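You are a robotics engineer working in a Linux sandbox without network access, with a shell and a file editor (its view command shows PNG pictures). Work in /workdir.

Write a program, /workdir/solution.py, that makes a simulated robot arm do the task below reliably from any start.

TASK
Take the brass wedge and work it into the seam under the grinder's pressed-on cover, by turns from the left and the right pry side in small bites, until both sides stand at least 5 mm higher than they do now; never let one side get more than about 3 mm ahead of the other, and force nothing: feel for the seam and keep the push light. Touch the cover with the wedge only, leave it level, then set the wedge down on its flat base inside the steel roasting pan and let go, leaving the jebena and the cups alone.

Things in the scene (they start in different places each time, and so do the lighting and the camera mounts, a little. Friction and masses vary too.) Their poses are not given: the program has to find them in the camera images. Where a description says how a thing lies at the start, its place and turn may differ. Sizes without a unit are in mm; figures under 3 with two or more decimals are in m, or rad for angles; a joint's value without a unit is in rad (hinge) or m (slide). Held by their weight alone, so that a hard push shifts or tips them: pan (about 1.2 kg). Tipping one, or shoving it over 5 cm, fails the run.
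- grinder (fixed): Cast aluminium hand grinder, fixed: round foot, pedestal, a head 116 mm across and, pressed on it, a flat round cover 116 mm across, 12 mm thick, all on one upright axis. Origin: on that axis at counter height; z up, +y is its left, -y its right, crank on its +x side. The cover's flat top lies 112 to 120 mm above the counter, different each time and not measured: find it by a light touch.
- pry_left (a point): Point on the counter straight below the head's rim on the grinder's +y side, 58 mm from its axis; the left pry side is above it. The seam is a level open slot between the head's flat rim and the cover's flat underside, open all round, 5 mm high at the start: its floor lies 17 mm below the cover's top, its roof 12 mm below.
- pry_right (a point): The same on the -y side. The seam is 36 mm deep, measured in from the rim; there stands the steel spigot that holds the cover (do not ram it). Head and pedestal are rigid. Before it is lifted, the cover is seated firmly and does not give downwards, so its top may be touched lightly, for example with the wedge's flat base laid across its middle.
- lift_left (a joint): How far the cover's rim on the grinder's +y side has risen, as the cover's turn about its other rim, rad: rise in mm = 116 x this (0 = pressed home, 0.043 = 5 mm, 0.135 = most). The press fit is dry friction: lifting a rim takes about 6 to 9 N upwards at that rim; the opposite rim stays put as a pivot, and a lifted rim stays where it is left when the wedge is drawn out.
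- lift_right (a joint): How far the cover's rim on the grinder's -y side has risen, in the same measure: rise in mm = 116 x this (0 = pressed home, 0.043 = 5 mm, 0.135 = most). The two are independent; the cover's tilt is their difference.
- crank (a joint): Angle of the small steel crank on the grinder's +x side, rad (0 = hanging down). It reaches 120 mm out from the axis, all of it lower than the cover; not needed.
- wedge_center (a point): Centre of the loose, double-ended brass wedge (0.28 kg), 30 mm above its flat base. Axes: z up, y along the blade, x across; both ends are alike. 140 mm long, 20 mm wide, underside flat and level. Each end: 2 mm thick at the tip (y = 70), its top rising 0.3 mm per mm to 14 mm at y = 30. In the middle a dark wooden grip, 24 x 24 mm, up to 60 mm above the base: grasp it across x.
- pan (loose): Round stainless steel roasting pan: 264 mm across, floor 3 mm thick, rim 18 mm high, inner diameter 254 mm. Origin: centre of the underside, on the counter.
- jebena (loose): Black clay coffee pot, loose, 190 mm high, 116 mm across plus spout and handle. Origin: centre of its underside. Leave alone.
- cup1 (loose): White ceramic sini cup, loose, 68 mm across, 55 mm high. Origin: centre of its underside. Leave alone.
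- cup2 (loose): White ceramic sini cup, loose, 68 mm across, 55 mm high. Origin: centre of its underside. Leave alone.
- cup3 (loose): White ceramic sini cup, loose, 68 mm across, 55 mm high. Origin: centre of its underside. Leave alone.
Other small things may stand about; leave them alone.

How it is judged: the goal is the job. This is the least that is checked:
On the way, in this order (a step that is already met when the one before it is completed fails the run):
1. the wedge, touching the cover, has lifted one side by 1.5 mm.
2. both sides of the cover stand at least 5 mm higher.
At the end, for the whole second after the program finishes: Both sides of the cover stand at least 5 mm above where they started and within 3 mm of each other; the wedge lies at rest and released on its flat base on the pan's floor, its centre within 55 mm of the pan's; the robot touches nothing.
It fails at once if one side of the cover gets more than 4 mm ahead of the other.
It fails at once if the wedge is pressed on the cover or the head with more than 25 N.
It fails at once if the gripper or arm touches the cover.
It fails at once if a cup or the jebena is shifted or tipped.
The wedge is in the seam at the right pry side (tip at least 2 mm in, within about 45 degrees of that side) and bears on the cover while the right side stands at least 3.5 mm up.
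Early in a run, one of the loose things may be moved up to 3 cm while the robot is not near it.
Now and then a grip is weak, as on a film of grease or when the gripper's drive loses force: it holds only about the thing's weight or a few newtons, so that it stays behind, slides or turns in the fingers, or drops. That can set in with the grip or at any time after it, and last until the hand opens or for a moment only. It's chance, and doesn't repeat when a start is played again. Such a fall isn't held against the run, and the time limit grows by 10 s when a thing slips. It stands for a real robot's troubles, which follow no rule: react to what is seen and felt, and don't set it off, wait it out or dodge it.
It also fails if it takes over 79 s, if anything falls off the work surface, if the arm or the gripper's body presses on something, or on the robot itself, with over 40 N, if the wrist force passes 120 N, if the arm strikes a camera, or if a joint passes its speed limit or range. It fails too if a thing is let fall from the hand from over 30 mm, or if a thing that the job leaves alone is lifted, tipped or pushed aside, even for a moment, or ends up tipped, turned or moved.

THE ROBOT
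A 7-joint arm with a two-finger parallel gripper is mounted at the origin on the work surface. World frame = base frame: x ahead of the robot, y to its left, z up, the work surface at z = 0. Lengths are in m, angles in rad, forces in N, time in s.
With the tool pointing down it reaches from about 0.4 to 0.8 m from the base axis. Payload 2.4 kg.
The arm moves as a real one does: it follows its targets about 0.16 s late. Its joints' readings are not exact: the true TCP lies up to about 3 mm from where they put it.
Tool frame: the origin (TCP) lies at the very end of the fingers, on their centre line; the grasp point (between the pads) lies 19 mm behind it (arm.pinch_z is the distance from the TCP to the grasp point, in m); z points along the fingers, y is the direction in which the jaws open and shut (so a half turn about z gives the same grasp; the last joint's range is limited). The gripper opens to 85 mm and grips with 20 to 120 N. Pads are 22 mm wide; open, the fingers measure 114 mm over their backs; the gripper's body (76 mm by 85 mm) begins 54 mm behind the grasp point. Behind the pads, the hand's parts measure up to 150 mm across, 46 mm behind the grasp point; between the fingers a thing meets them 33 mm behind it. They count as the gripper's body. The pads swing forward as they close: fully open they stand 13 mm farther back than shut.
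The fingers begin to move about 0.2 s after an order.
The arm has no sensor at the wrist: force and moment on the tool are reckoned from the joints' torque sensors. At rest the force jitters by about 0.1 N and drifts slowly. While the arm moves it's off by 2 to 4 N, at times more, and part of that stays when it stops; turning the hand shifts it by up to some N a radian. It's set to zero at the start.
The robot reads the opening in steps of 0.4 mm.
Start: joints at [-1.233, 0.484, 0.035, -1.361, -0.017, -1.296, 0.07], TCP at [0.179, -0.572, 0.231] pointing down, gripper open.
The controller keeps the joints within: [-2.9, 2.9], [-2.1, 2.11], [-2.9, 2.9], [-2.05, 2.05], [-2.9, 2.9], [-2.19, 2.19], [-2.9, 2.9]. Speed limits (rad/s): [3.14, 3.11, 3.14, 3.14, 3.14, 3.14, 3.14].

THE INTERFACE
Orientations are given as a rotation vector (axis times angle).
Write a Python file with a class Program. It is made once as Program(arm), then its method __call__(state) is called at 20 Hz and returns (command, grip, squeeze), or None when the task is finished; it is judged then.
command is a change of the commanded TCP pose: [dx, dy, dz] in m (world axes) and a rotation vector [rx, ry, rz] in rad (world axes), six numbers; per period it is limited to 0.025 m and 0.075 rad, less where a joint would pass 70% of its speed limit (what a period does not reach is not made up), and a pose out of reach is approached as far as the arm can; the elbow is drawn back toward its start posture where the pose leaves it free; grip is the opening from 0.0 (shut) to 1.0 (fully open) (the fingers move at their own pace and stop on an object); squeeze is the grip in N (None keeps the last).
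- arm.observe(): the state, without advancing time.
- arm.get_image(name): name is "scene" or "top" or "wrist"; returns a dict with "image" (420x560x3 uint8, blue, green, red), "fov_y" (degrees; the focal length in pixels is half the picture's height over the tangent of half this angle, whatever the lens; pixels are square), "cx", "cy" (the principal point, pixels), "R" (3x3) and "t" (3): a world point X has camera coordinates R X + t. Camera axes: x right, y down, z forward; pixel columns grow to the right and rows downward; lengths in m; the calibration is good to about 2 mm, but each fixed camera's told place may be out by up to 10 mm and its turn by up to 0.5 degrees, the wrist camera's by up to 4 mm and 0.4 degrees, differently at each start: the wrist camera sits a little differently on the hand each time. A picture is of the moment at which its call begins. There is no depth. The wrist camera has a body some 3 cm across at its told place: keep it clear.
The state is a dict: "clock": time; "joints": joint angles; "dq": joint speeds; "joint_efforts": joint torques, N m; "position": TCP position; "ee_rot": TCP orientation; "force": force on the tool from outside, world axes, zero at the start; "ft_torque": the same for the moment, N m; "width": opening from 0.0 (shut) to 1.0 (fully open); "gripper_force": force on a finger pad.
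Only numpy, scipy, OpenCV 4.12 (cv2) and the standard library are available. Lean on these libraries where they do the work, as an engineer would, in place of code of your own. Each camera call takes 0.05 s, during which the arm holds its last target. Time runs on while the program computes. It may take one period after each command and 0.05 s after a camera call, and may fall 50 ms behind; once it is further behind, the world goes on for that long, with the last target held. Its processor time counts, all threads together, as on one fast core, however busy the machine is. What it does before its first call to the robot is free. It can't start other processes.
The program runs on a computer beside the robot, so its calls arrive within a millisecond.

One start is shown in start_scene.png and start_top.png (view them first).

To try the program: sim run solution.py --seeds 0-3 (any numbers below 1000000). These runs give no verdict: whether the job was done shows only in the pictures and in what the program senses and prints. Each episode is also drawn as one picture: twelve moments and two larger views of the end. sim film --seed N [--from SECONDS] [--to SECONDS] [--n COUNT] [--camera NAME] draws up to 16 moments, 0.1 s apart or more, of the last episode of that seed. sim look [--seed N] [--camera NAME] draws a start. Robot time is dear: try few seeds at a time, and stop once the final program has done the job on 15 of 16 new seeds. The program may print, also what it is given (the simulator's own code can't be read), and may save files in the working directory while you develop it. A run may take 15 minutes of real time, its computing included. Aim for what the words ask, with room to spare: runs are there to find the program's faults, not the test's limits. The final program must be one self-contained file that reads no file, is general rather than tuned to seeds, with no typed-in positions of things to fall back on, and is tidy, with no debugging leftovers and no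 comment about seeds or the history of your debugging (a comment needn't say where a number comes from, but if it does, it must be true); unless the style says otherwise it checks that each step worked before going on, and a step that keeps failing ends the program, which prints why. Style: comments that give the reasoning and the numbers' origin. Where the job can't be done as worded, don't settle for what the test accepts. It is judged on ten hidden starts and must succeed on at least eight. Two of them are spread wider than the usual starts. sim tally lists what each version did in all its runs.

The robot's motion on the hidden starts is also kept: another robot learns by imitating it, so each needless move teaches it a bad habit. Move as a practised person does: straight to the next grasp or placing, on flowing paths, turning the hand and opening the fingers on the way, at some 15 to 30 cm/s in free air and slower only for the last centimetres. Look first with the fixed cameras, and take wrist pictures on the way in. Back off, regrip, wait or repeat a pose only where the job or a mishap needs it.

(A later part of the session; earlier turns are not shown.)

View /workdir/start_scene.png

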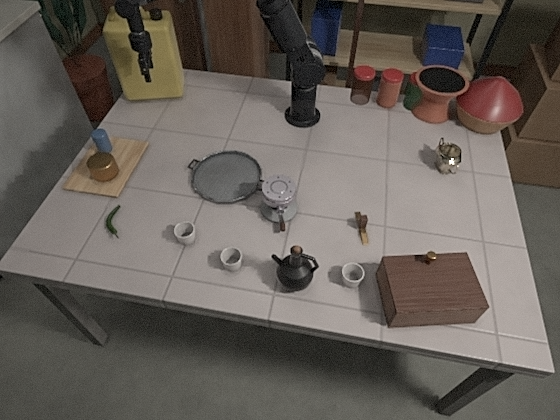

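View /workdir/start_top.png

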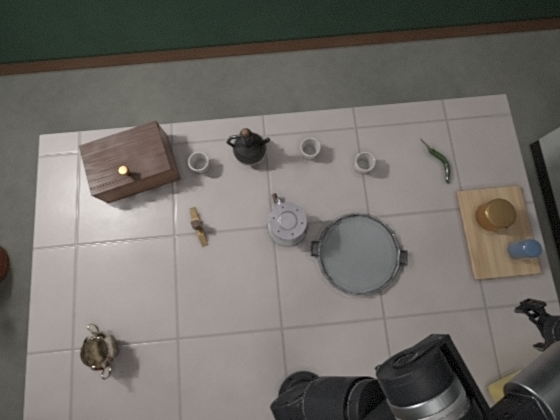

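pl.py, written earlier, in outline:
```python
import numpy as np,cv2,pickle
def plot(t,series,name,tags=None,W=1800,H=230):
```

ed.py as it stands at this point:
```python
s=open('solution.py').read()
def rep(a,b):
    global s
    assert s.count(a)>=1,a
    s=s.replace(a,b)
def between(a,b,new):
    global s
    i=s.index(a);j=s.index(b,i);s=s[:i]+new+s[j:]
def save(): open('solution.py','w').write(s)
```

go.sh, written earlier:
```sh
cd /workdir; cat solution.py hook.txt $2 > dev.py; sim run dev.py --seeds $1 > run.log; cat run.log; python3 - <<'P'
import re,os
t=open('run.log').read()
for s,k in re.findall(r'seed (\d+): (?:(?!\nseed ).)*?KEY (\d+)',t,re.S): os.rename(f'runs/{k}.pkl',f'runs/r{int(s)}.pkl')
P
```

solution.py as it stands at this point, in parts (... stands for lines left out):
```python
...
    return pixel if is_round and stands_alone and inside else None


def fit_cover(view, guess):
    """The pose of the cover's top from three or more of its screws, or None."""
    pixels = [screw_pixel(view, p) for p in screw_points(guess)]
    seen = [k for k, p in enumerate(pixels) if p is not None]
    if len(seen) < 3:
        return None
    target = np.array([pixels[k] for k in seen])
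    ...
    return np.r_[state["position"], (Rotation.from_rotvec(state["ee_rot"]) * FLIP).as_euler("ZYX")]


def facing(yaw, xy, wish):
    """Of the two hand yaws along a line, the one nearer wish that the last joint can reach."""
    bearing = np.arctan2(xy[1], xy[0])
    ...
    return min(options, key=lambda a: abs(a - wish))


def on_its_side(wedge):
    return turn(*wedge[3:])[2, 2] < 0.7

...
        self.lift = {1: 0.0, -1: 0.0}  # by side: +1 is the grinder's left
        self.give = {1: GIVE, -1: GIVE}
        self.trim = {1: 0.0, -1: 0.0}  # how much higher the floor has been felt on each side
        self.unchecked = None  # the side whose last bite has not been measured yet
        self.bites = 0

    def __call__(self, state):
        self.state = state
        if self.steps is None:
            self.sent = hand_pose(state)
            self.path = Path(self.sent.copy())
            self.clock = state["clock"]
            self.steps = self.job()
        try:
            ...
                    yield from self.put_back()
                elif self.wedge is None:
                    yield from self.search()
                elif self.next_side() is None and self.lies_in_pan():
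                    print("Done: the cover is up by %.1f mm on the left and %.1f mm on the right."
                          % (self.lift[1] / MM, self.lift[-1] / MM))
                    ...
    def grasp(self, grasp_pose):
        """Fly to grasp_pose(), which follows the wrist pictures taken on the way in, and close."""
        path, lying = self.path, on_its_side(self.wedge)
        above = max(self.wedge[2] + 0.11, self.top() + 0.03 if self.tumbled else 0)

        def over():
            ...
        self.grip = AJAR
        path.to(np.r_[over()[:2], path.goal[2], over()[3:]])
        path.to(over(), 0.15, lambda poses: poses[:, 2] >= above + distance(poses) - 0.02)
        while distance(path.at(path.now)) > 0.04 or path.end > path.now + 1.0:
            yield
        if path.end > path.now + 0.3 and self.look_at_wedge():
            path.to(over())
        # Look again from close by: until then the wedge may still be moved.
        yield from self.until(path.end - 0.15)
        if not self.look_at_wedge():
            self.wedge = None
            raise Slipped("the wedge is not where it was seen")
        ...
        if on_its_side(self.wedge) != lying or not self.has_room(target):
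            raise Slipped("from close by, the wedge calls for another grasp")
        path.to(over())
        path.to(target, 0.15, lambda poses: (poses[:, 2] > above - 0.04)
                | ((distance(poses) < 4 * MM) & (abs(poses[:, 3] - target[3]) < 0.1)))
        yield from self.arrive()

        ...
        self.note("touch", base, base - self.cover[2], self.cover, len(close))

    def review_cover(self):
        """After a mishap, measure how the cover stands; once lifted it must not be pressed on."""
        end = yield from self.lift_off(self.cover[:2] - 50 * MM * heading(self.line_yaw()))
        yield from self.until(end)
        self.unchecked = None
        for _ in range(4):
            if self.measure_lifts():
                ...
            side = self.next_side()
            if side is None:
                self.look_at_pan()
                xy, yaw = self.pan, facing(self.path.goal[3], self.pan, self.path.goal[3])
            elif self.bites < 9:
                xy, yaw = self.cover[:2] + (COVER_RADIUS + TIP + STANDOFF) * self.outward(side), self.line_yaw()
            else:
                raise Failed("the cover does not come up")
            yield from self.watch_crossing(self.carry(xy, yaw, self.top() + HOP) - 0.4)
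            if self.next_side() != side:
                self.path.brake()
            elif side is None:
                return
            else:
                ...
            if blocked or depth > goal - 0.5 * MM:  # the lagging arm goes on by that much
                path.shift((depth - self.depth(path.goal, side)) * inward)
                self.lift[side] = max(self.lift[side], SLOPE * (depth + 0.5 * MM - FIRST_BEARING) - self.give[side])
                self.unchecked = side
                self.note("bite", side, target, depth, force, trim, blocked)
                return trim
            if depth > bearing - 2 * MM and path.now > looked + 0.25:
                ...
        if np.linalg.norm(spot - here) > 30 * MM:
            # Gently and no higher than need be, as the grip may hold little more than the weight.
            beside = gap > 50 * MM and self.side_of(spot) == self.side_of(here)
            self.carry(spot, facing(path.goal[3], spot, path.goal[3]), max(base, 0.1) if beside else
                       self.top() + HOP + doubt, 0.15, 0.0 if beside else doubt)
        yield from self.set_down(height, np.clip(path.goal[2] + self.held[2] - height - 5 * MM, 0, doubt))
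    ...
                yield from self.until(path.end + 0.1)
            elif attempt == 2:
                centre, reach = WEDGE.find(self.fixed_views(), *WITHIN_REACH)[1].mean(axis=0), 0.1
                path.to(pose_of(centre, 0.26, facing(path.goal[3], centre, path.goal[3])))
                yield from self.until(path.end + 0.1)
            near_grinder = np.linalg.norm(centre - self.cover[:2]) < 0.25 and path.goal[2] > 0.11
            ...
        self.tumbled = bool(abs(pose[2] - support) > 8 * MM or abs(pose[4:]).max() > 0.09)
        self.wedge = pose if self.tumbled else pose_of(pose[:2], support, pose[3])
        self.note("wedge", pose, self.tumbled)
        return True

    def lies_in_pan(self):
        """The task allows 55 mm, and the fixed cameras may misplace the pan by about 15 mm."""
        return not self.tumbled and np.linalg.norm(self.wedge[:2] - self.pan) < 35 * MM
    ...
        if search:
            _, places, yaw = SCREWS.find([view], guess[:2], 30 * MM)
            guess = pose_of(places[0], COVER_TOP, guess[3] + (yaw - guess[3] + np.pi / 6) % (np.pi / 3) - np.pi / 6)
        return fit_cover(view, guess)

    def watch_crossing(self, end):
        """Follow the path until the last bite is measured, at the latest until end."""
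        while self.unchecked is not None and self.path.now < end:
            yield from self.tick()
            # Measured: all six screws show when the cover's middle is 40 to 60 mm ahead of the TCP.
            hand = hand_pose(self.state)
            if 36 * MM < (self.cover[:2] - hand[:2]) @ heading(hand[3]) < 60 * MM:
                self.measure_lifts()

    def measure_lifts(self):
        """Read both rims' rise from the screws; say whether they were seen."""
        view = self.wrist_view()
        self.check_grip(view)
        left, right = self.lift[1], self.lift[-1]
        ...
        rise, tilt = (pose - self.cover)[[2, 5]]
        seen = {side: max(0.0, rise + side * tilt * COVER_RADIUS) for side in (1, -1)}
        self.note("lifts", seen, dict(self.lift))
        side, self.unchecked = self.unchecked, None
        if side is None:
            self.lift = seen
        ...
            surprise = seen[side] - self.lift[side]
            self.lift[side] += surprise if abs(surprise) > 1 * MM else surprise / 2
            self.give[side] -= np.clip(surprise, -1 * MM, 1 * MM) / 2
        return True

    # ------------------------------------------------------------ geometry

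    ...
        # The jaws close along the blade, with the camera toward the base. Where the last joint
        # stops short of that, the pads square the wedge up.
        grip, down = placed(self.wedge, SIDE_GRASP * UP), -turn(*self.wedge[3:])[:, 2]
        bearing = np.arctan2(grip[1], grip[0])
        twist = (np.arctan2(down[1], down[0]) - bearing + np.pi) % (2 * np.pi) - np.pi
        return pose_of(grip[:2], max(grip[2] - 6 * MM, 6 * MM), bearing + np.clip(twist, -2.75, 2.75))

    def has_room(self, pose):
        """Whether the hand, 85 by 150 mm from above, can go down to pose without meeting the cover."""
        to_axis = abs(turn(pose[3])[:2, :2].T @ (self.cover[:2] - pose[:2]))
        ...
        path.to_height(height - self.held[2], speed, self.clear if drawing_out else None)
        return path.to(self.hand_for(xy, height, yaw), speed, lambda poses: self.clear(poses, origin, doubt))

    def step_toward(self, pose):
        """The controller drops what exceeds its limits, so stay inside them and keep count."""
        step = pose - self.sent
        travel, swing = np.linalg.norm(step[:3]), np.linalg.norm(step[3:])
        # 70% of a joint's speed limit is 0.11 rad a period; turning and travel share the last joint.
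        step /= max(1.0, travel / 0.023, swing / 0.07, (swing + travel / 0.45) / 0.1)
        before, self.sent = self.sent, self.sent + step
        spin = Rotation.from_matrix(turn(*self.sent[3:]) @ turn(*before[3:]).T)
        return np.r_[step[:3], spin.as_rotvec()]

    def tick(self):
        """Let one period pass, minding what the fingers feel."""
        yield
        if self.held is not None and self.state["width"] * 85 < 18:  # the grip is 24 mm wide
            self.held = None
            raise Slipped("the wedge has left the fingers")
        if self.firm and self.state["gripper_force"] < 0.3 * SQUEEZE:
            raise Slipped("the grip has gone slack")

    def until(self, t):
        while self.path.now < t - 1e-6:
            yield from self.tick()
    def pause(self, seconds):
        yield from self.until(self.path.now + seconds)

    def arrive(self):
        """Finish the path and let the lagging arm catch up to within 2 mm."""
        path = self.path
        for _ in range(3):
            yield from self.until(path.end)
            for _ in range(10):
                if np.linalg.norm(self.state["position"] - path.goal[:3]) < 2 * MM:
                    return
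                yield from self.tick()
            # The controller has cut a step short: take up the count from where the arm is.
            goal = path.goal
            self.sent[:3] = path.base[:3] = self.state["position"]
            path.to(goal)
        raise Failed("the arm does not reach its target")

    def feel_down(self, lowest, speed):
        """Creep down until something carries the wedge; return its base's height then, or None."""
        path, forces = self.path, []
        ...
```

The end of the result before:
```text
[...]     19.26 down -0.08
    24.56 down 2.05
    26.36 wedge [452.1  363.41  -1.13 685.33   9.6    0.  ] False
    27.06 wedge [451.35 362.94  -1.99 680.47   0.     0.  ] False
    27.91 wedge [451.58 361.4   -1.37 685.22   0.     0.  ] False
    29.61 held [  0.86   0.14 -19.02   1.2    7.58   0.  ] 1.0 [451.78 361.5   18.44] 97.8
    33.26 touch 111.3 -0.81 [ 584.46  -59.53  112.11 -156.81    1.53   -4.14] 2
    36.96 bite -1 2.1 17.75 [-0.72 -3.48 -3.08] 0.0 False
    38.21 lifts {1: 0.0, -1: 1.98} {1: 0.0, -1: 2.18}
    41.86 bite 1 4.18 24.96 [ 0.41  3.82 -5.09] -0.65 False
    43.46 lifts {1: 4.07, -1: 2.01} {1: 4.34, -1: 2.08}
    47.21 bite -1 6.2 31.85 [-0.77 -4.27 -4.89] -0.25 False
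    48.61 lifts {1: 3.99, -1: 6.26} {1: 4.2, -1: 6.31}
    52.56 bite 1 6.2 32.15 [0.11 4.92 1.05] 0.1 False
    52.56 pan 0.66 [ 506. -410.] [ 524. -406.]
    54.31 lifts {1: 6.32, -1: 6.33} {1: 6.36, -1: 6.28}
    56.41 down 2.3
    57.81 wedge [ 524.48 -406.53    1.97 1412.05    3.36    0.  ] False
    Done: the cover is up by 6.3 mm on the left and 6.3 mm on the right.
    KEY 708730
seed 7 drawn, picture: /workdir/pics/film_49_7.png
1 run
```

```bash
cd /workdir; sim film --seed 10 --from 11 --to 14.2 --n 16 --camera wrist; python3 - <<'E'
from pl import *
import solution as S
d=pickle.load(open('runs/r11.pkl','rb'));L=d['log'];G=lambda k:np.array([l[k] for l in L])
H=np.array([S.hand_pose(l) for l in L]);E=H-G('cmd');E[:,3]=(E[:,3]+np.pi)%(2*np.pi)-np.pi
plot(G('clock'),[('q',G('joints')),('pos',G('position')),('yaw',G('cmd')[:,3]),('err',np.clip(E[:,:3]*1e3,-10,10)),('rot err',np.clip(E[:,3:],-.05,.05))],'p.png',[l['tag'] for l in L])
E
python3 an.py 11
```

View /workdir/pics/part_3_10.png

View /workdir/p.png

View /workdir/m.png

```text
picture: /workdir/pics/part_3_10.png
seed 11
17.30 touch_ y 5 v -0.12  (0, 3) -0.14 seen [0, 3, 5] || [ 0.21 -1.14  0.1  -2.2  -0.27  0.37] L 0.03 R 0.16
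17.90 feel_d y -2 v 0.00  (0, 3) -0.49 (4, 5) -0.08 seen [0, 3, 4, 5] || [-0.01  0.05 -0.27  0.71  0.98 -1.54] L -0.44 R -0.09
18.65 bite y -1 v -0.00  (0, 3) 0.15 (4, 5) 0.19 seen [0, 3, 4, 5] || [ 0.01 -0.05  0.28 -0.16  1.13  2.46] L 0.33 R 0.22
20.05 push_i y 138 v 0.03  (1, 2) -0.84 seen [1, 2]
21.55 push_i y 119 v -0.01  (1, 2) 0.13 seen [1, 2]
21.80 push_i y 117 v -0.01  (1, 2) 0.03 seen [1, 2]
22.05 push_i y 114 v -0.02  (1, 2) 0.75 seen [1, 2]
23.50 watch_ y 50 v -0.28  seen [5]
28.80 bite y 40 v 0.28  (4, 5) 4.01 seen [0, 4, 5] || [  1.06   2.92   2.95  -2.09   0.06 -27.08] L 1.29 R 4.60
29.40 push_i y 140 v 0.01  (1, 2) 1.70 seen [1, 2]
31.30 push_i y 113 v -0.01  (1, 2) 2.68 seen [1, 2]
31.55 push_i y 110 v -0.01  (1, 2) 2.76 seen [1, 2]
31.80 push_i y 108 v -0.02  (1, 2) 3.01 seen [1, 2]
32.05 push_i y 103 v -0.01  (1, 2) 4.17 seen [1, 2]
32.35 push_i y 99 v -0.01  (1, 2) 5.18 (0, 3) 4.88 seen [0, 1, 2, 3] || [ 0.49 -0.47  4.97 -0.18 -0.55  8.98] L 5.40 R 4.54
33.95 watch_ y 50 v -0.28  seen [4]
37.80 push_i y -98 v 0.01  seen [4]
```

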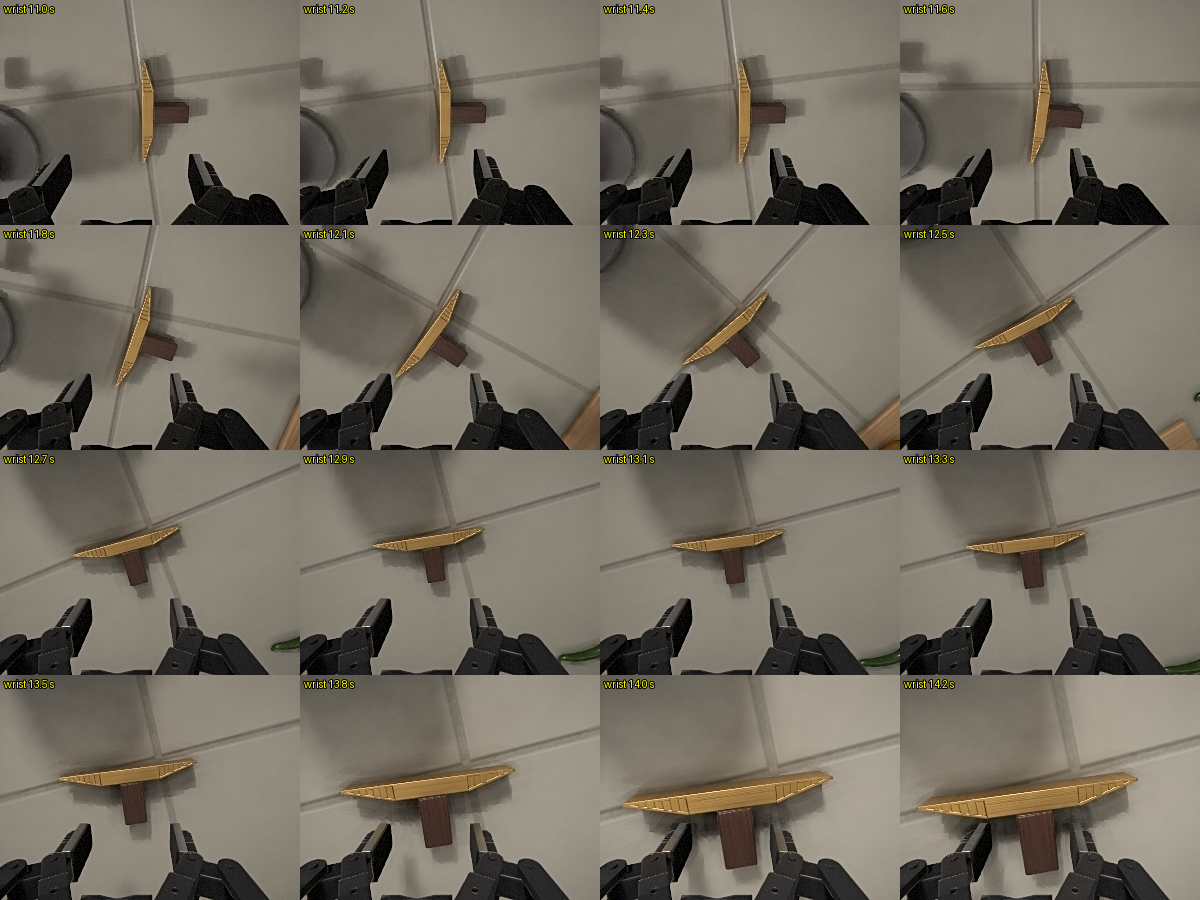

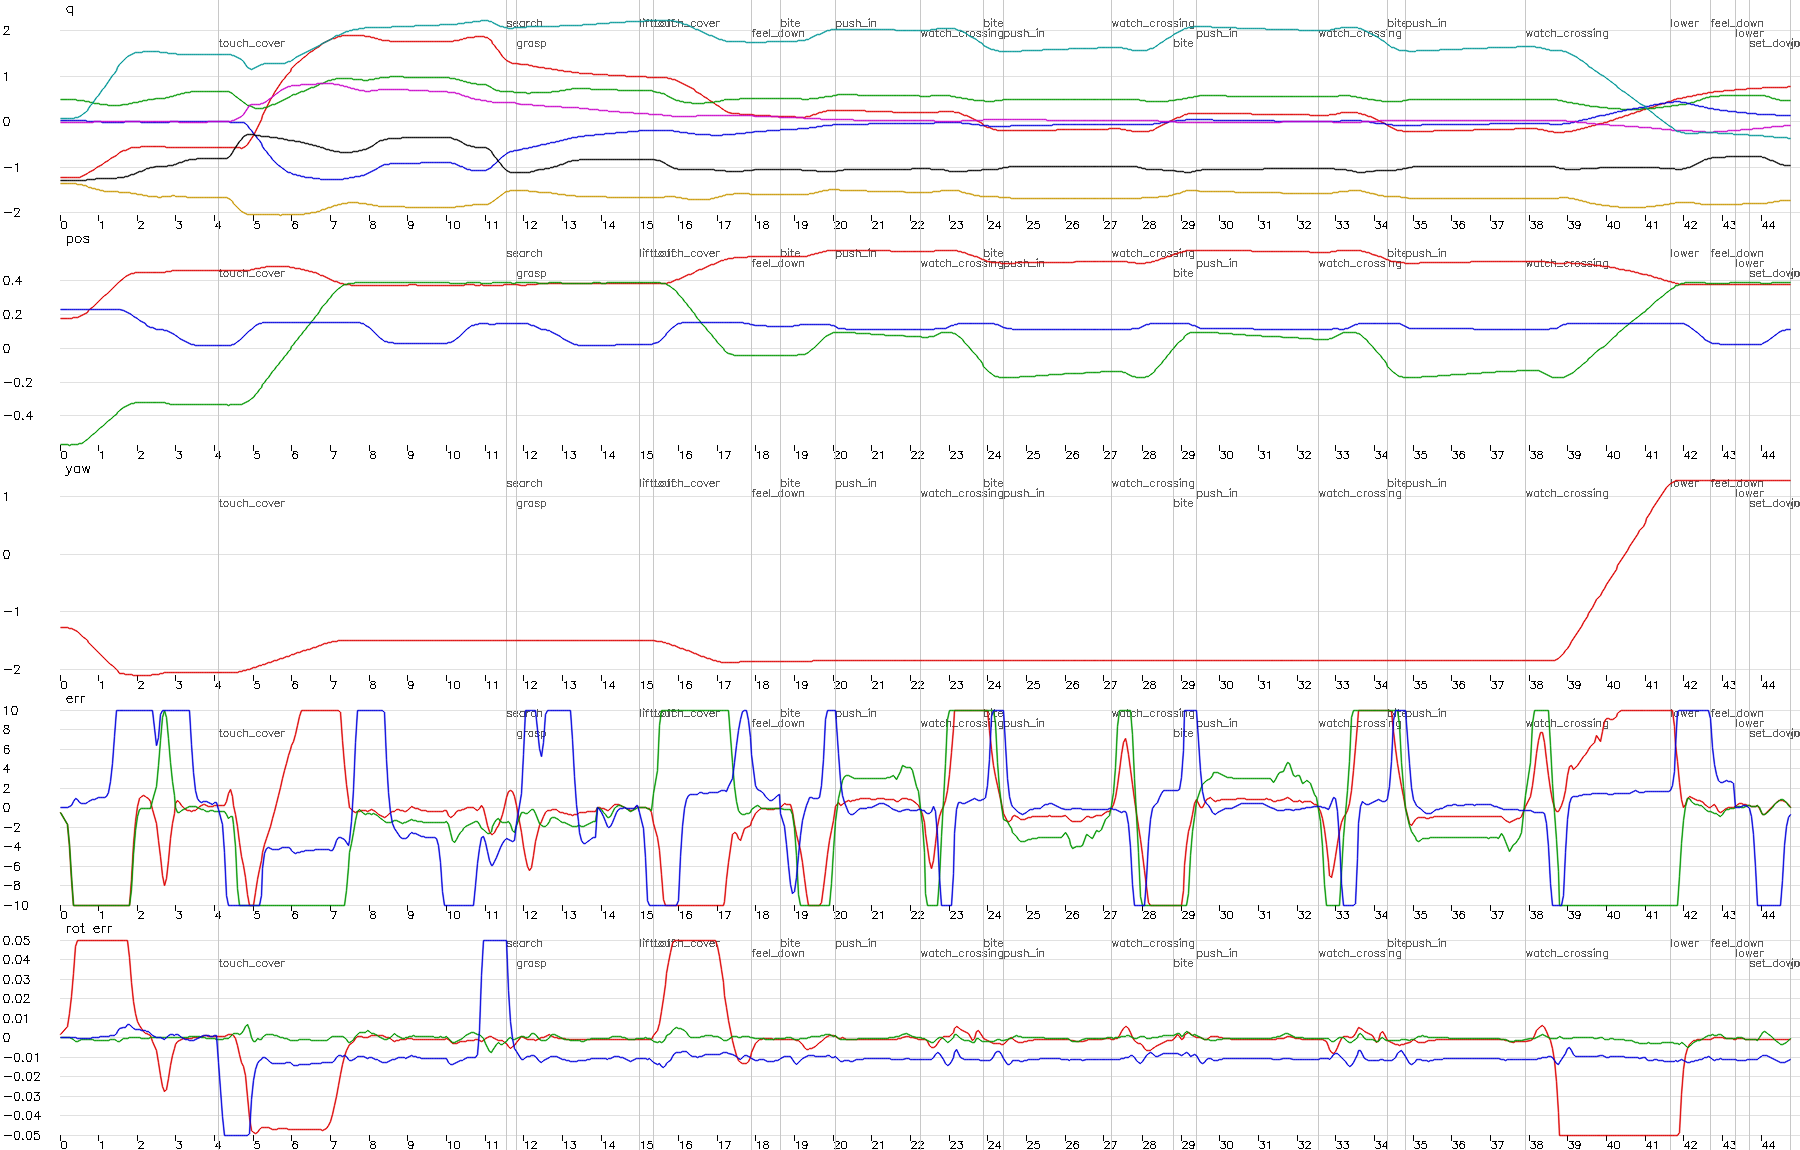

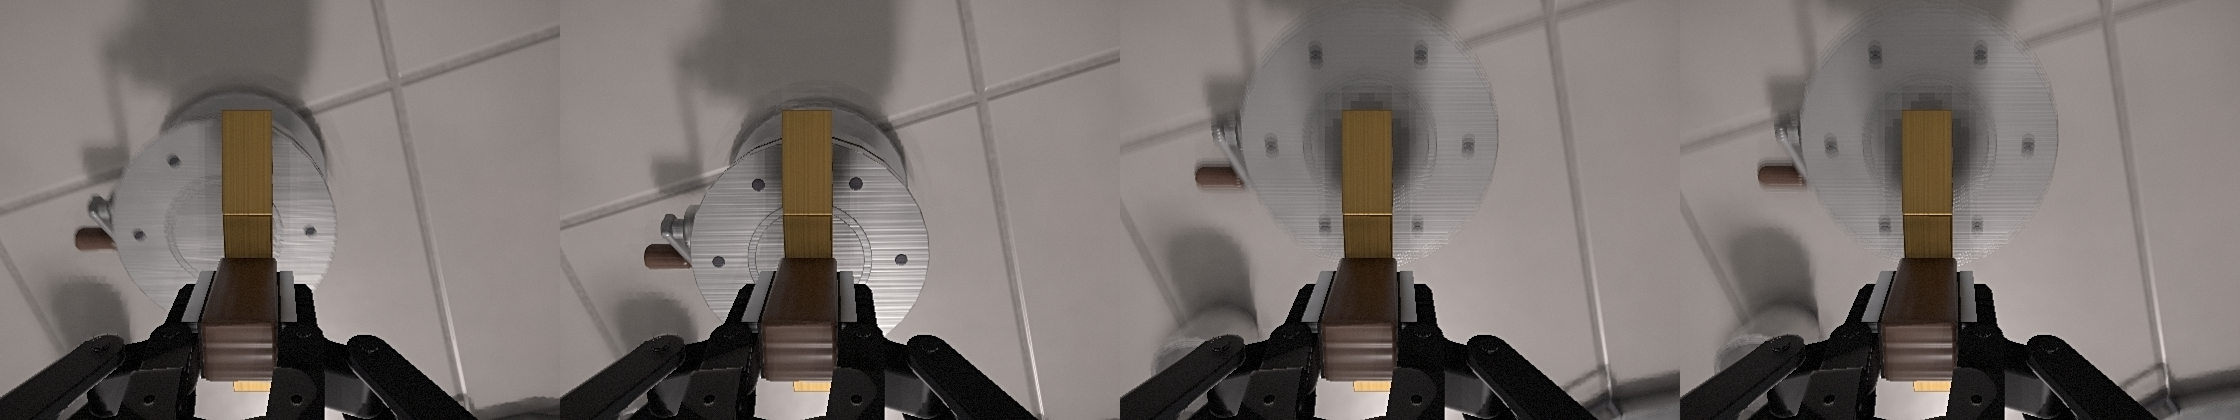

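```bash
cd /workdir; python3 - <<'E'
from ed import *
between("def facing(","def on_its_side",'''def reachable(yaw, xy, limit=2.5):
    """The nearest hand yaw at xy within limit of the arm's heading; the last joint stops at 2.9."""
    bearing = np.arctan2(xy[1], xy[0])
    return np.clip(yaw, bearing - limit, bearing + limit)


def facing(yaw, xy, wish):
    """Of the two hand yaws along a line, the one nearer wish that can be reached at xy."""
    return min((a for a in yaw + np.pi * np.arange(-3, 4) if reachable(a, xy) == a), key=lambda a: abs(a - wish))


''')
rep("facing(self.path.goal[3], self.pan, self.path.goal[3])","reachable(self.path.goal[3], self.pan)")
rep("facing(path.goal[3], spot, path.goal[3])","reachable(path.goal[3], spot)")
rep("facing(path.goal[3], centre, path.goal[3])","reachable(path.goal[3], centre)")
between("        bearing = np.arctan2(grip[1], grip[0])","    def has_room",'''        options = np.arctan2(down[1], down[0]) + 2 * np.pi * np.arange(-1, 2)
        within = reachable(options, grip, 2.75)
        yaw = within[np.argmin(abs(within - options) + 0.05 * abs(within - self.path.goal[3]))]
        return pose_of(grip[:2], max(grip[2] - 6 * MM, 6 * MM), yaw)

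''')
between("        above = max(self.wedge[2]","        while distance(path.at",'''        above = max(self.wedge[2] + 0.09, self.top() + 0.03 if self.tumbled else 0)

        def over(z=above):
            return np.r_[grasp_pose()[:2], z, grasp_pose()[3:]]

        def distance(poses):
            return np.linalg.norm(poses[..., :2] - grasp_pose()[:2], axis=-1)

        # Travel high and come in on a 45 degree slope, which stays above the grinder and the jebena.
        self.grip = AJAR
        high = max(path.goal[2], above, self.top() + 0.03 if distance(path.goal) > 0.03 else 0)
        path.to_height(high)
        path.to(over(high), clear=lambda poses: poses[:, 2] > high - 0.02)
        path.to(over(), 0.15, lambda poses: poses[:, 2] > min(above + distance(poses).min(), high) - 0.02)
'''.replace("poses[:, 2] > min(above + distance(poses).min(), high) - 0.02","poses[:, 2] > np.minimum(above + distance(poses), high) - 0.01"))
rep('''        while distance(path.at(path.now)) > 0.04 or path.end > path.now + 1.0:
            yield
        if path.end > path.now + 0.3 and self.look_at_wedge():''','''        while distance(path.at(path.now)) > 0.04 or path.end > path.now + 1.2:
            yield
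        if path.end > path.now + 0.7 and self.look_at_wedge():''')
rep("        yield from self.until(path.end - 0.15)\n        if not self.look_at_wedge():","        yield from self.until(path.end - 0.4)\n        if not self.look_at_wedge():")
rep('''        path.to(target, 0.15, lambda poses: (poses[:, 2] > above - 0.04)
                | ((distance(poses) < 4 * MM) & (abs(poses[:, 3] - target[3]) < 0.1)))''','''        path.to(target, 0.15, lambda poses: (poses[:, 2] > above - 0.02)
                | ((distance(poses) < 4 * MM) & (abs(poses[:, 3] - target[3]) < 0.1)))''')
# lifts
rep("        self.unchecked = None  # the side whose last bite has not been measured yet\n","        self.unchecked = set()  # the sides whose last bite has not been measured yet\n        self.pace = SPEED  # over the cover\n")
rep("        self.unchecked = None\n        for _ in range(4):","        self.unchecked.clear()\n        for _ in range(4):")
rep("                self.unchecked = side\n","                self.unchecked.add(side)\n")
rep("elif self.next_side() is None and self.lies_in_pan():","elif self.next_side() is None and not self.unchecked and self.lies_in_pan():")
between("        side, self.unchecked = self.unchecked, None","        return True\n\n    # ---",'''        if not self.unchecked:
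            self.lift = seen
        for side in self.unchecked:
            # Screws and depth are about equally good; past 1 mm the bite was not what it seemed.
            surprise = seen[side] - self.lift[side]
            self.lift[side] += surprise if abs(surprise) > 1 * MM else surprise / 2
            self.give[side] -= np.clip(surprise, -1 * MM, 1 * MM) / 2
        self.unchecked.clear()
''')
between("    def watch_crossing","    def measure_lifts",'''    def watch_crossing(self, end):
        """Follow the path until the camera has passed over the cover, at the latest until end."""
        while self.unchecked and self.path.now < end:
            yield from self.tick()
            # Measured: all six screws show when the cover's middle is 40 to 60 mm ahead of the TCP.
            hand = hand_pose(self.state)
            if 36 * MM < (self.cover[:2] - hand[:2]) @ heading(hand[3]) < 60 * MM:
                if not self.measure_lifts():
                    self.pace = SPEED / 2  # in dim light the picture blurs at full speed
                return

''')
rep('''            yield from self.watch_crossing(self.carry(xy, yaw, self.top() + HOP) - 0.4)
            if self.next_side() != side:
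                self.path.brake()
''','''            yield from self.watch_crossing(self.carry(xy, yaw, self.top() + HOP, self.pace) - 0.4)
            if self.next_side() != side:
                self.path.brake()
            elif side is None and self.unchecked:
                self.path.brake()
                yield from self.review_cover()
''')
rep('''"""After a mishap, measure how the cover stands; once lifted it must not be pressed on."""''','''"""Stop over the cover and measure how it stands; once lifted it must not be pressed on."""''')
rep('''def fit_cover(view, guess):
    """The pose of the cover's top from three or more of its screws, or None."""''','''def fit_cover(view, guess, least=4):
    """The pose of the cover's top from its screws, or None if too few of them are seen."""''')
rep("if len(seen) < 3:","if len(seen) < least:")
rep("        return fit_cover(view, guess)\n","        return fit_cover(view, guess, 3 if search else 4)\n")
# count keeping
rep("            self.path = Path(self.sent.copy())\n","            self.recent = np.tile(self.sent, (8, 1))  # the last 0.4 s of it\n            self.path = Path(self.sent.copy())\n")
between("    def step_toward","    def tick",'''    def step_toward(self, pose):
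        """The controller drops what exceeds its limits, so stay inside them and keep count."""
        if self.path.strokes and np.linalg.norm(self.state["force"]) < 8:
            # In free air the arm is somewhere along what was sent of late, give or take 3 mm and
            # 0.012 rad (measured). Anything beyond that was dropped, and has to be sent again.
            hand, slack = hand_pose(self.state), np.repeat([3 * MM, 0.012], 3)
            hand[3] += 2 * np.pi * np.round((self.sent[3] - hand[3]) / (2 * np.pi))
            dropped = hand - np.clip(hand, self.recent.min(axis=0) - slack, self.recent.max(axis=0) + slack)
            if dropped.any(): self.note("dropped", dropped)
            self.sent, self.recent = self.sent + dropped, self.recent + dropped
        step = pose - self.sent
        travel, swing = np.linalg.norm(step[:3]), np.linalg.norm(step[3:])
        # 70% of a joint's speed limit is 0.11 rad a period; turning and travel share the last joint.
        step /= max(1.0, travel / 0.023, swing / 0.07, (swing + travel / 0.45) / 0.1)
        before, self.sent = self.sent, self.sent + step
        self.recent = np.vstack([self.recent[1:], self.sent])
        spin = Rotation.from_matrix(turn(*self.sent[3:]) @ turn(*before[3:]).T)
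        return np.r_[step[:3], spin.as_rotvec()]

''')
between("    def arrive","    def feel_down",'''    def arrive(self):
        """Finish the path and let the lagging arm catch up."""
        yield from self.until(self.path.end)
        for waited in range(20):
            if np.linalg.norm(self.state["position"] - self.path.goal[:3]) < (2 if waited < 8 else 5) * MM:
                return
            yield from self.tick()
        raise Failed("the arm does not reach its target")

''')
save()
E
sed -i 's/s.carry(xy, facing(yaw, xy, p.goal\[3\]), .14)/yield from s.until(s.carry(xy, facing(yaw, xy, p.goal[3]), .14))/; s/-1.5, .55/-.7, .8/; s/s.line_yaw(), -.55/s.line_yaw(), .8/; s/0., .55/-.5, .8/; s/\.145 \*/.16 */' f2.txt; bash go.sh 10-12 f2.txt
```

```text
seed 10: ran (42.92 s, 0.17 s of it while the program computed)
  peaks (forces smoothed over 0.04 s; joint_speed as a share of its limit): {'wrist_N': 12.77, 'joint_speed': 0.46}
  printed:
    1.60 wedge [ 432.78 -289.27   -2.19  770.73    0.      0.  ] False
    2.10 wedge [ 432.66 -289.72   -1.54  769.18    0.      0.  ] False
    3.65 held [  0.37  -0.1  -19.15   3.7   -1.51   0.  ] 0.93 [ 433.1  -289.81   18.44] 98.62
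    At 11.2 s: FAULT laid on side.
    11.40 wedge [ 484.65 -283.68   -1.93 -476.7     2.36    0.  ] False
    11.40 wedge [ 484.67 -283.66   -1.89 -477.76    0.      0.  ] False
    11.93 wedge [ 484.83 -283.87   -1.62 -476.89    0.      0.  ] False
    13.47 held [  0.98   0.11 -18.65   2.52   2.     0.  ] 0.96 [ 484.64 -283.89   18.12] 97.81
    16.62 touch 117.33 -0.76 [ 454.3   -92.76  118.1  -204.74    2.16    0.55] 2
    20.23 bite 1 2.1 17.66 [ 1.08  4.29 -2.26] 0.0 False
    21.48 lifts {1: 1.83, -1: 0.0} {1: 2.15, -1: 0.0}
    25.18 bite -1 4.09 24.67 [-0.27 -4.37 -2.25] -0.99 False
    26.77 lifts {1: 1.9, -1: 4.24} {1: 1.99, -1: 4.25}
    30.68 bite 1 6.2 32.18 [-0.25  3.36 -4.74] -0.21 False
    32.08 lifts {1: 6.0, -1: 4.24} {1: 6.35, -1: 4.24}
    36.08 bite -1 6.2 31.5 [-0.62 -4.68  1.53] 0.14 False
    36.08 pan 0.66 [524. 290.] [510. 300.]
    37.83 lifts {1: 6.51, -1: 6.27} {1: 6.17, -1: 6.29}
    40.08 down 2.42
    41.48 wedge [ 510.28  299.71    1.25 1367.61    1.19    0.  ] False
    Done: the cover is up by 6.2 mm on the left and 6.3 mm on the right.
    KEY 430742
seed 11: ran (48.13 s, 0.13 s of it while the program computed)
  peaks (forces smoothed over 0.04 s; joint_speed as a share of its limit): {'wrist_N': 11.46, 'joint_speed': 0.69}
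  printed:
    1.55 wedge [ 458.1  -310.05   -6.56 1079.65    0.      0.  ] False
    2.00 wedge [ 461.51 -333.99   -2.58 1089.53    0.      0.  ] False
    3.55 held [  0.6   -0.1  -19.36   0.45   2.73   0.  ] 1.0 [ 462.   -334.23   18.52] 98.66
    7.60 dropped [-0.64  0.    0.    0.    0.    0.  ]
    7.65 dropped [-0.08  0.    0.    0.    1.22  0.  ]
    7.70 dropped [-0.18  0.    0.    0.    3.85  0.  ]
    7.75 dropped [-0.52  0.   -0.53  0.    2.61  0.  ]
    7.80 dropped [-0.84  0.   -0.84  0.    1.46  0.  ]
    7.90 dropped [-0.5   0.   -0.51  0.    0.    0.  ]
    7.95 dropped [  0.     0.     0.     0.     0.   -11.71]
    8.00 dropped [  0.    0.    0.    0.    0.  -45.8]
    8.05 dropped [  0.     0.     0.     0.49   0.   -42.54]
    8.10 dropped [  0.     0.     0.     3.94   0.   -27.65]
    8.15 dropped [ -0.96   0.04   0.     0.22   0.   -10.1 ]
    8.20 dropped [-1.15  0.    0.    0.    3.62  0.  ]
    8.25 dropped [-0.35  0.    0.    0.    2.28  0.  ]
    8.30 dropped [-0.15  0.    0.    0.    1.01  0.  ]
    8.40 dropped [ -0.01   0.     0.     0.     0.   -35.61]
    8.45 dropped [ -1.08   0.     0.     0.     3.14 -43.7 ]
    8.50 dropped [ -1.57   0.     0.     0.    10.09 -32.94]
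    8.55 dropped [ -2.37   0.     0.     0.    13.99 -21.84]
    8.60 dropped [ -0.48  -5.25   0.   -11.14  13.55 -12.94]
    8.65 dropped [  0.    -5.54   0.   -17.72   6.27  -9.21]
    8.70 dropped [  0.    -3.74   0.   -11.98   0.    -2.43]
    8.75 dropped [ 0.   -0.66  0.    0.    0.    0.  ]
    8.80 dropped [  0.     0.     0.     0.     0.   -27.06]
    8.85 dropped [  0.     0.     0.     0.     0.   -40.84]
    8.90 dropped [  0.     0.     0.     0.     0.   -25.69]
    10.20 dropped [ 11.16   6.51   3.09   0.    21.76 -55.65]
    10.25 dropped [ 0.    0.    0.    0.    0.   -0.05]
    10.30 dropped [0.9 1.1 0.2 0.  0.  0. ]
    10.35 dropped [2.01 3.63 0.12 0.   0.   0.  ]
    10.40 dropped [1.53 1.76 0.   0.   0.   0.  ]
    10.45 dropped [0.35 0.74 0.   0.   0.   0.  ]
    10.50 dropped [0.   0.34 0.   0.   0.   0.  ]
    10.55 dropped [0.03 0.   0.   0.   0.   0.  ]
    10.60 dropped [ 11.37   4.62   0.     0.     0.   -26.81]
    10.65 dropped [ 0.04  0.    0.    0.    0.   -0.03]
    10.70 dropped [ 0.81  0.    0.   -0.09  0.    0.  ]
    10.75 dropped [ 1.27  4.81  0.   -0.48  1.24  0.  ]
    10.80 dropped [0.35 2.9  0.   0.   1.86 0.  ]
    10.85 dropped [0.   1.3  0.   0.   0.61 0.  ]
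    10.90 dropped [0. 0. 0. 0. 0. 0.]
    11.00 dropped [ 8.65  0.    0.    0.    0.   -4.36]
    11.10 dropped [0.28 0.   0.   0.   0.   0.  ]
    11.15 dropped [0.   3.05 0.   0.   0.   0.  ]
    11.25 dropped [0.   4.05 2.77 0.   0.   0.  ]
    11.30 dropped [0.   0.   1.68 0.   0.   0.  ]
    11.35 dropped [0.  0.  0.4 0.  0.  0. ]
    11.40 dropped [2.2  0.   0.   0.   1.43 0.  ]
    11.45 dropped [0.   0.   0.   0.   1.59 0.  ]
    11.50 dropped [ 0.    0.    0.   -1.32  2.61  0.  ]
    11.55 dropped [ 0.    0.    0.   -1.05  1.63  0.  ]
    11.60 dropped [0.   0.   0.   0.   0.28 0.  ]
    11.65 dropped [0.   0.35 0.   0.   0.   0.  ]
    11.70 dropped [0.   1.36 0.   0.   0.   0.  ]
    11.75 dropped [0.   0.62 0.   0.   0.   0.  ]
    At 12.2 s: FAULT laid on side.
    12.25 dropped [0.93 0.   0.   0.   0.   0.  ]
    12.30 dropped [0.45 0.   0.   0.   0.   0.  ]
    12.50 wedge [ 395.63  406.43    1.18 -713.62    0.17    0.  ] False
    12.50 wedge [ 395.43  406.86    0.5  -713.95    0.      0.  ] False
    12.85 dropped [ 0.    0.    0.    0.    0.   -1.36]
    12.90 dropped [ 0.    0.    0.    0.    0.   -0.52]
    12.95 wedge [ 395.75  407.56   -1.22 -714.41    0.      0.  ] False
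    14.85 held [  0.19   0.17 -21.19  -0.99   3.81   0.  ] 0.93 [397.9  408.73  23.21] 98.06
    15.35 dropped [ 0.    0.    0.    0.    0.   -0.26]
    15.40 dropped [ 0.    0.    0.    0.    0.   -2.25]
    16.40 dropped [0.   0.   0.03 0.   0.   0.  ]
    16.45 dropped [0.   0.   0.01 0.   0.   0.  ]
    16.50 dropped [0.   0.   0.08 0.   0.   0.  ]
    16.55 dropped [0.   0.   0.12 0.   0.   0.  ]
    16.80 dropped [0.   0.   0.01 0.   0.   0.  ]
    16.85 dropped [0.   0.   0.19 0.   0.   0.  ]
    16.90 dropped [0.   0.   0.19 0.   0.   0.  ]
    16.95 dropped [0.   0.   0.13 0.   0.   0.  ]
    18.80 touch 111.46 -1.04 [ 544.36  -38.13  112.5  -279.02    8.95   -5.26] 2
    22.55 bite 1 2.1 18.07 [ 2.23  3.96 -7.82] -1.15 False
    23.80 lifts {1: 2.72, -1: 0.0} {1: 2.27, -1: 0.0}
    27.45 bite -1 4.6 25.86 [-0.88 -2.6  -6.59] -1.36 False
    28.35 dropped [ 0.  0.  0. -0.  0.  0.]
    28.40 dropped [ 0.    0.    0.   -0.58  0.    0.  ]
    28.85 dropped [0.   0.   0.04 0.   0.   0.  ]
    28.90 dropped [0.   0.   0.05 0.   0.   0.  ]
    28.95 dropped [0.   0.   0.02 0.   0.   0.  ]
    32.85 bite 1 6.2 30.71 [ 1.9   3.98 -5.41] -0.26 False
    33.15 dropped [ 0.   0.   0.  -0.2  0.   0. ]
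    33.20 dropped [ 0.    0.    0.   -0.92  0.    0.  ]
    33.25 dropped [ 0.    0.    0.   -0.01  0.    0.  ]
    34.45 lifts {1: 7.72, -1: 3.87} {1: 6.29, -1: 4.61}
    39.25 bite -1 6.2 32.96 [-1.52 -3.97 -0.01] 0.0 False
    39.25 pan 0.67 [376. 390.] [376. 388.]
    41.65 lifts {1: 6.52, -1: 6.18} {1: 7.72, -1: 6.37}
    45.30 down 1.99
    46.70 wedge [ 377.05  388.83    1.35 1431.28   -2.67    0.  ] False
    Done: the cover is up by 7.7 mm on the left and 6.3 mm on the right.
    KEY 606822
seed 12: ran (59.44 s, 0.19 s of it while the program computed)
  peaks (forces smoothed over 0.04 s; joint_speed as a share of its limit): {'wrist_N': 11.53, 'joint_speed': 0.69}
  printed:
    1.65 wedge [ 431.08 -260.27   -2.62 1032.58    0.      0.  ] False
    2.15 wedge [ 451.39 -252.13   -2.6  1031.25    0.      0.  ] False
    3.70 held [  0.64  -0.05 -18.81   1.85   0.95   0.  ] 0.98 [ 451.21 -252.1    18.32] 97.56
    5.95 dropped [0.   0.41 0.   0.   0.   0.  ]
    6.00 dropped [ 0.    0.39 -0.07  0.    0.    0.  ]
    6.05 dropped [ 0.    0.   -1.17  0.    2.7   0.  ]
    6.10 dropped [ 0.    0.19 -1.23  0.    2.23  0.  ]
    6.15 dropped [ 0.    0.9  -0.97  0.    1.34  0.  ]
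    6.25 dropped [0.   1.1  0.   0.   0.04 0.  ]
    6.30 dropped [  0.     0.     0.     0.     0.   -12.59]
    6.35 dropped [  0.     0.     0.     0.     0.   -45.28]
    6.40 dropped [  0.     0.     0.     1.04   0.   -41.87]
    6.45 dropped [  0.     0.     0.     3.3    0.   -27.59]
    6.50 dropped [  0.     0.41   0.     0.05   0.   -11.57]
    6.55 dropped [0.   0.2  0.   0.   2.55 0.  ]
    6.60 dropped [-1.32  0.    0.    0.    1.14  0.  ]
    6.65 dropped [-1.12  0.    0.    0.    0.6   0.  ]
    6.70 dropped [-0.48  0.    0.    0.    0.    0.  ]
    6.75 dropped [  0.     0.01   0.     0.     0.   -39.95]
    6.80 dropped [  0.     1.6    0.     0.     2.39 -43.99]
    6.85 dropped [ -0.43   1.48   0.     0.     9.55 -34.57]
    6.90 dropped [ -2.85   0.     0.     0.    11.23 -24.73]
    6.95 dropped [ -3.46   0.     0.   -11.82   7.79 -12.45]
    7.00 dropped [ -3.93  -0.59   0.   -17.35   0.22  -7.16]
    7.05 dropped [-1.47 -4.72  0.   -9.88  0.    0.  ]
    7.10 dropped [ 0.   -3.26  0.    0.    0.    0.  ]
    7.15 dropped [  0.    -1.07   0.     0.     0.   -27.65]
    7.20 dropped [  0.     0.     0.     0.     0.   -40.76]
    7.25 dropped [  0.     0.     0.     0.     0.   -28.63]
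    8.55 dropped [ 17.73  -0.48  11.54  -0.4    8.67 -51.78]
    8.60 dropped [ 0.   -0.03  0.   -0.08  0.    0.  ]
    8.65 dropped [ 1.73  0.    0.   -0.21  1.97  0.  ]
    8.70 dropped [ 3.67 -0.08  0.   -0.26  0.    0.  ]
    8.75 dropped [ 1.26 -1.69  0.   -0.86  0.    0.  ]
    8.80 dropped [ 0.   -0.89  0.   -0.04  0.    0.  ]
    8.95 dropped [ 16.85   0.     0.     0.     0.   -28.32]
    9.00 dropped [ 0.    0.    0.   -0.45  0.    0.  ]
    9.05 dropped [1.53 0.   0.   0.   0.   0.  ]
    9.10 dropped [ 3.77  0.    0.   -0.65  0.    0.  ]
    9.15 dropped [ 0.75 -1.3   0.   -1.38  0.    0.  ]
    9.20 dropped [ 0.   -0.81  0.    0.    0.    0.  ]
    9.35 dropped [11.85  0.    0.    0.    0.   -7.57]
    9.45 dropped [0.47 0.   0.   0.   0.   0.  ]
    9.50 dropped [1.32 0.   0.   0.   0.   0.  ]
    9.60 dropped [ 0.   -1.01  4.29  0.    0.    0.  ]
    9.65 dropped [ 0.   -0.57  1.78 -0.49  0.    0.  ]
    9.70 dropped [0.   0.   0.44 0.   0.   0.  ]
    9.75 dropped [4.12 0.   0.   0.   0.   0.  ]
    9.80 dropped [ 0.    0.    0.   -0.64  0.48  0.  ]
    9.85 dropped [ 0.    0.    0.   -0.34  1.3   0.  ]
    9.90 dropped [0.   0.   0.   0.   0.15 0.  ]
    9.95 dropped [0.  0.  0.  0.  2.1 0. ]
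    10.00 dropped [0.   0.   0.   0.   0.76 0.  ]
    10.15 dropped [2.86 0.   0.   0.   0.   0.  ]
    At 10.6 s: FAULT laid on side.
    10.60 dropped [0.02 0.   0.   0.   0.   0.  ]
    10.85 wedge [ 572.27  -90.08    8.39 1389.84  -12.4  1570.8 ] True
    10.85 dropped [ 0.    0.    0.    0.    0.   -0.71]
    11.18 dropped [ 0.   0.   0.   0.   0.  -0.6]
    11.22 dropped [ 0.    0.    0.    0.    0.   -1.46]
    11.28 dropped [ 0.    0.    0.    0.    0.   -0.81]
    11.97 wedge [ 572.42  -90.8     9.07 1390.78   -5.03 1570.8 ] True
    15.82 dropped [0.  0.  0.2 0.  0.  0. ]
    15.88 dropped [0.   0.   0.21 0.   0.   0.  ]
    15.93 dropped [0. 0. 0. 0. 0. 0.]
    16.27 dropped [0.   0.   0.02 0.   0.   0.  ]
    16.32 dropped [0.   0.   0.01 0.   0.   0.  ]
    16.77 dropped [0. 0. 0. 0. 0. 0.]
    17.52 dropped [0. 0. 0. 0. 0. 0.]
    18.18 dropped [ 0.    0.    0.    0.    0.   -0.22]
    18.23 dropped [ 0.    0.    0.    0.    0.   -1.18]
    18.27 dropped [ 0.    0.    0.    0.    0.   -1.17]
    18.32 dropped [ 0.    0.    0.    0.    0.   -0.52]
    20.12 down 3.05
    21.23 dropped [ 0.    0.    0.   -0.01  0.    0.  ]
    21.27 dropped [ 0.    0.    0.   -0.91  0.    0.  ]
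    21.32 dropped [ 0.   0.   0.  -0.9  0.   0. ]
    21.38 dropped [ 0.    0.    0.   -0.77  0.    0.  ]
    21.43 dropped [ 0.    0.    0.   -0.95  0.    0.  ]
    21.48 dropped [ 0.    0.    0.   -1.41  0.    0.  ]
    22.93 dropped [ 0.   -0.34  0.   -0.55  0.    0.  ]
    22.98 dropped [ 0.   -0.08  0.   -2.55  0.    0.  ]
    23.02 dropped [ 0.   -0.17  0.   -0.76  0.    0.  ]
    23.07 dropped [ 0.   -0.18  0.    0.    0.    0.  ]
    25.52 down 4.51
    26.73 dropped [0.15 0.   0.   0.   0.   0.  ]
    27.07 dropped [0.   0.   0.01 0.   0.   0.  ]
    27.12 dropped [0.   0.   0.04 0.   0.   0.  ]
    27.18 dropped [0.   0.   0.09 0.   0.   0.  ]
    27.23 dropped [0.   0.   0.15 0.   0.   0.  ]
    27.32 wedge [ 452.46 -256.52   -1.63 -468.95   -2.29    0.  ] False
    27.32 dropped [0.   0.   0.08 0.   0.   0.  ]
    27.43 dropped [ 0.   -0.53  0.    0.    0.    0.  ]
    27.62 dropped [0.03 0.   0.   0.   0.   0.  ]
    27.68 dropped [0.51 0.   0.   0.   0.   0.  ]
    27.73 dropped [0.19 0.   0.   0.   0.   0.  ]
    27.77 wedge [ 452.21 -256.33   -1.62 -470.09    0.      0.  ] False
    28.57 wedge [ 452.14 -255.17   -1.09 -469.49    0.      0.  ] False
    29.02 dropped [0.3 0.  0.  0.  0.  0. ]
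    30.23 held [ -0.72   0.25 -19.49  -2.99  10.46   0.  ] 1.0 [ 452.91 -256.2    19.27] 98.07
    33.52 touch 117.14 -0.46 [ 559.4    69.11  117.59 -190.43    1.36   -0.51] 2
    37.12 bite 1 2.1 17.78 [ 0.7   4.19 -6.88] -0.73 False
    38.38 lifts {1: 2.83, -1: 0.0} {1: 2.18, -1: 0.0}
    42.17 bite -1 4.61 26.16 [-2.39 -3.1  -7.67] -1.5 False
    43.88 lifts {1: 2.89, -1: 4.73} {1: 2.51, -1: 4.7}
    47.48 bite 1 6.2 30.46 [-0.65  4.08 -5.98] -0.34 False
    48.88 lifts {1: 6.18, -1: 4.84} {1: 6.31, -1: 4.72}
    52.98 bite -1 6.2 32.11 [-0.56 -5.06 -4.78] -0.02 False
    52.98 pan 0.66 [484. 306.] [484. 308.]
    54.77 lifts {1: 6.43, -1: 6.7} {1: 6.25, -1: 6.5}
    56.58 down 2.75
    57.98 wedge [ 484.71  307.21    1.08 1376.03    1.7     0.  ] False
    Done: the cover is up by 6.2 mm on the left and 6.6 mm on the right.
    KEY 493459
seed 10 drawn, picture: /workdir/pics/film_52_10.png
seed 11 drawn, picture: /workdir/pics/film_52_11.png
seed 12 drawn, picture: /workdir/pics/film_52_12.png
3 run
```

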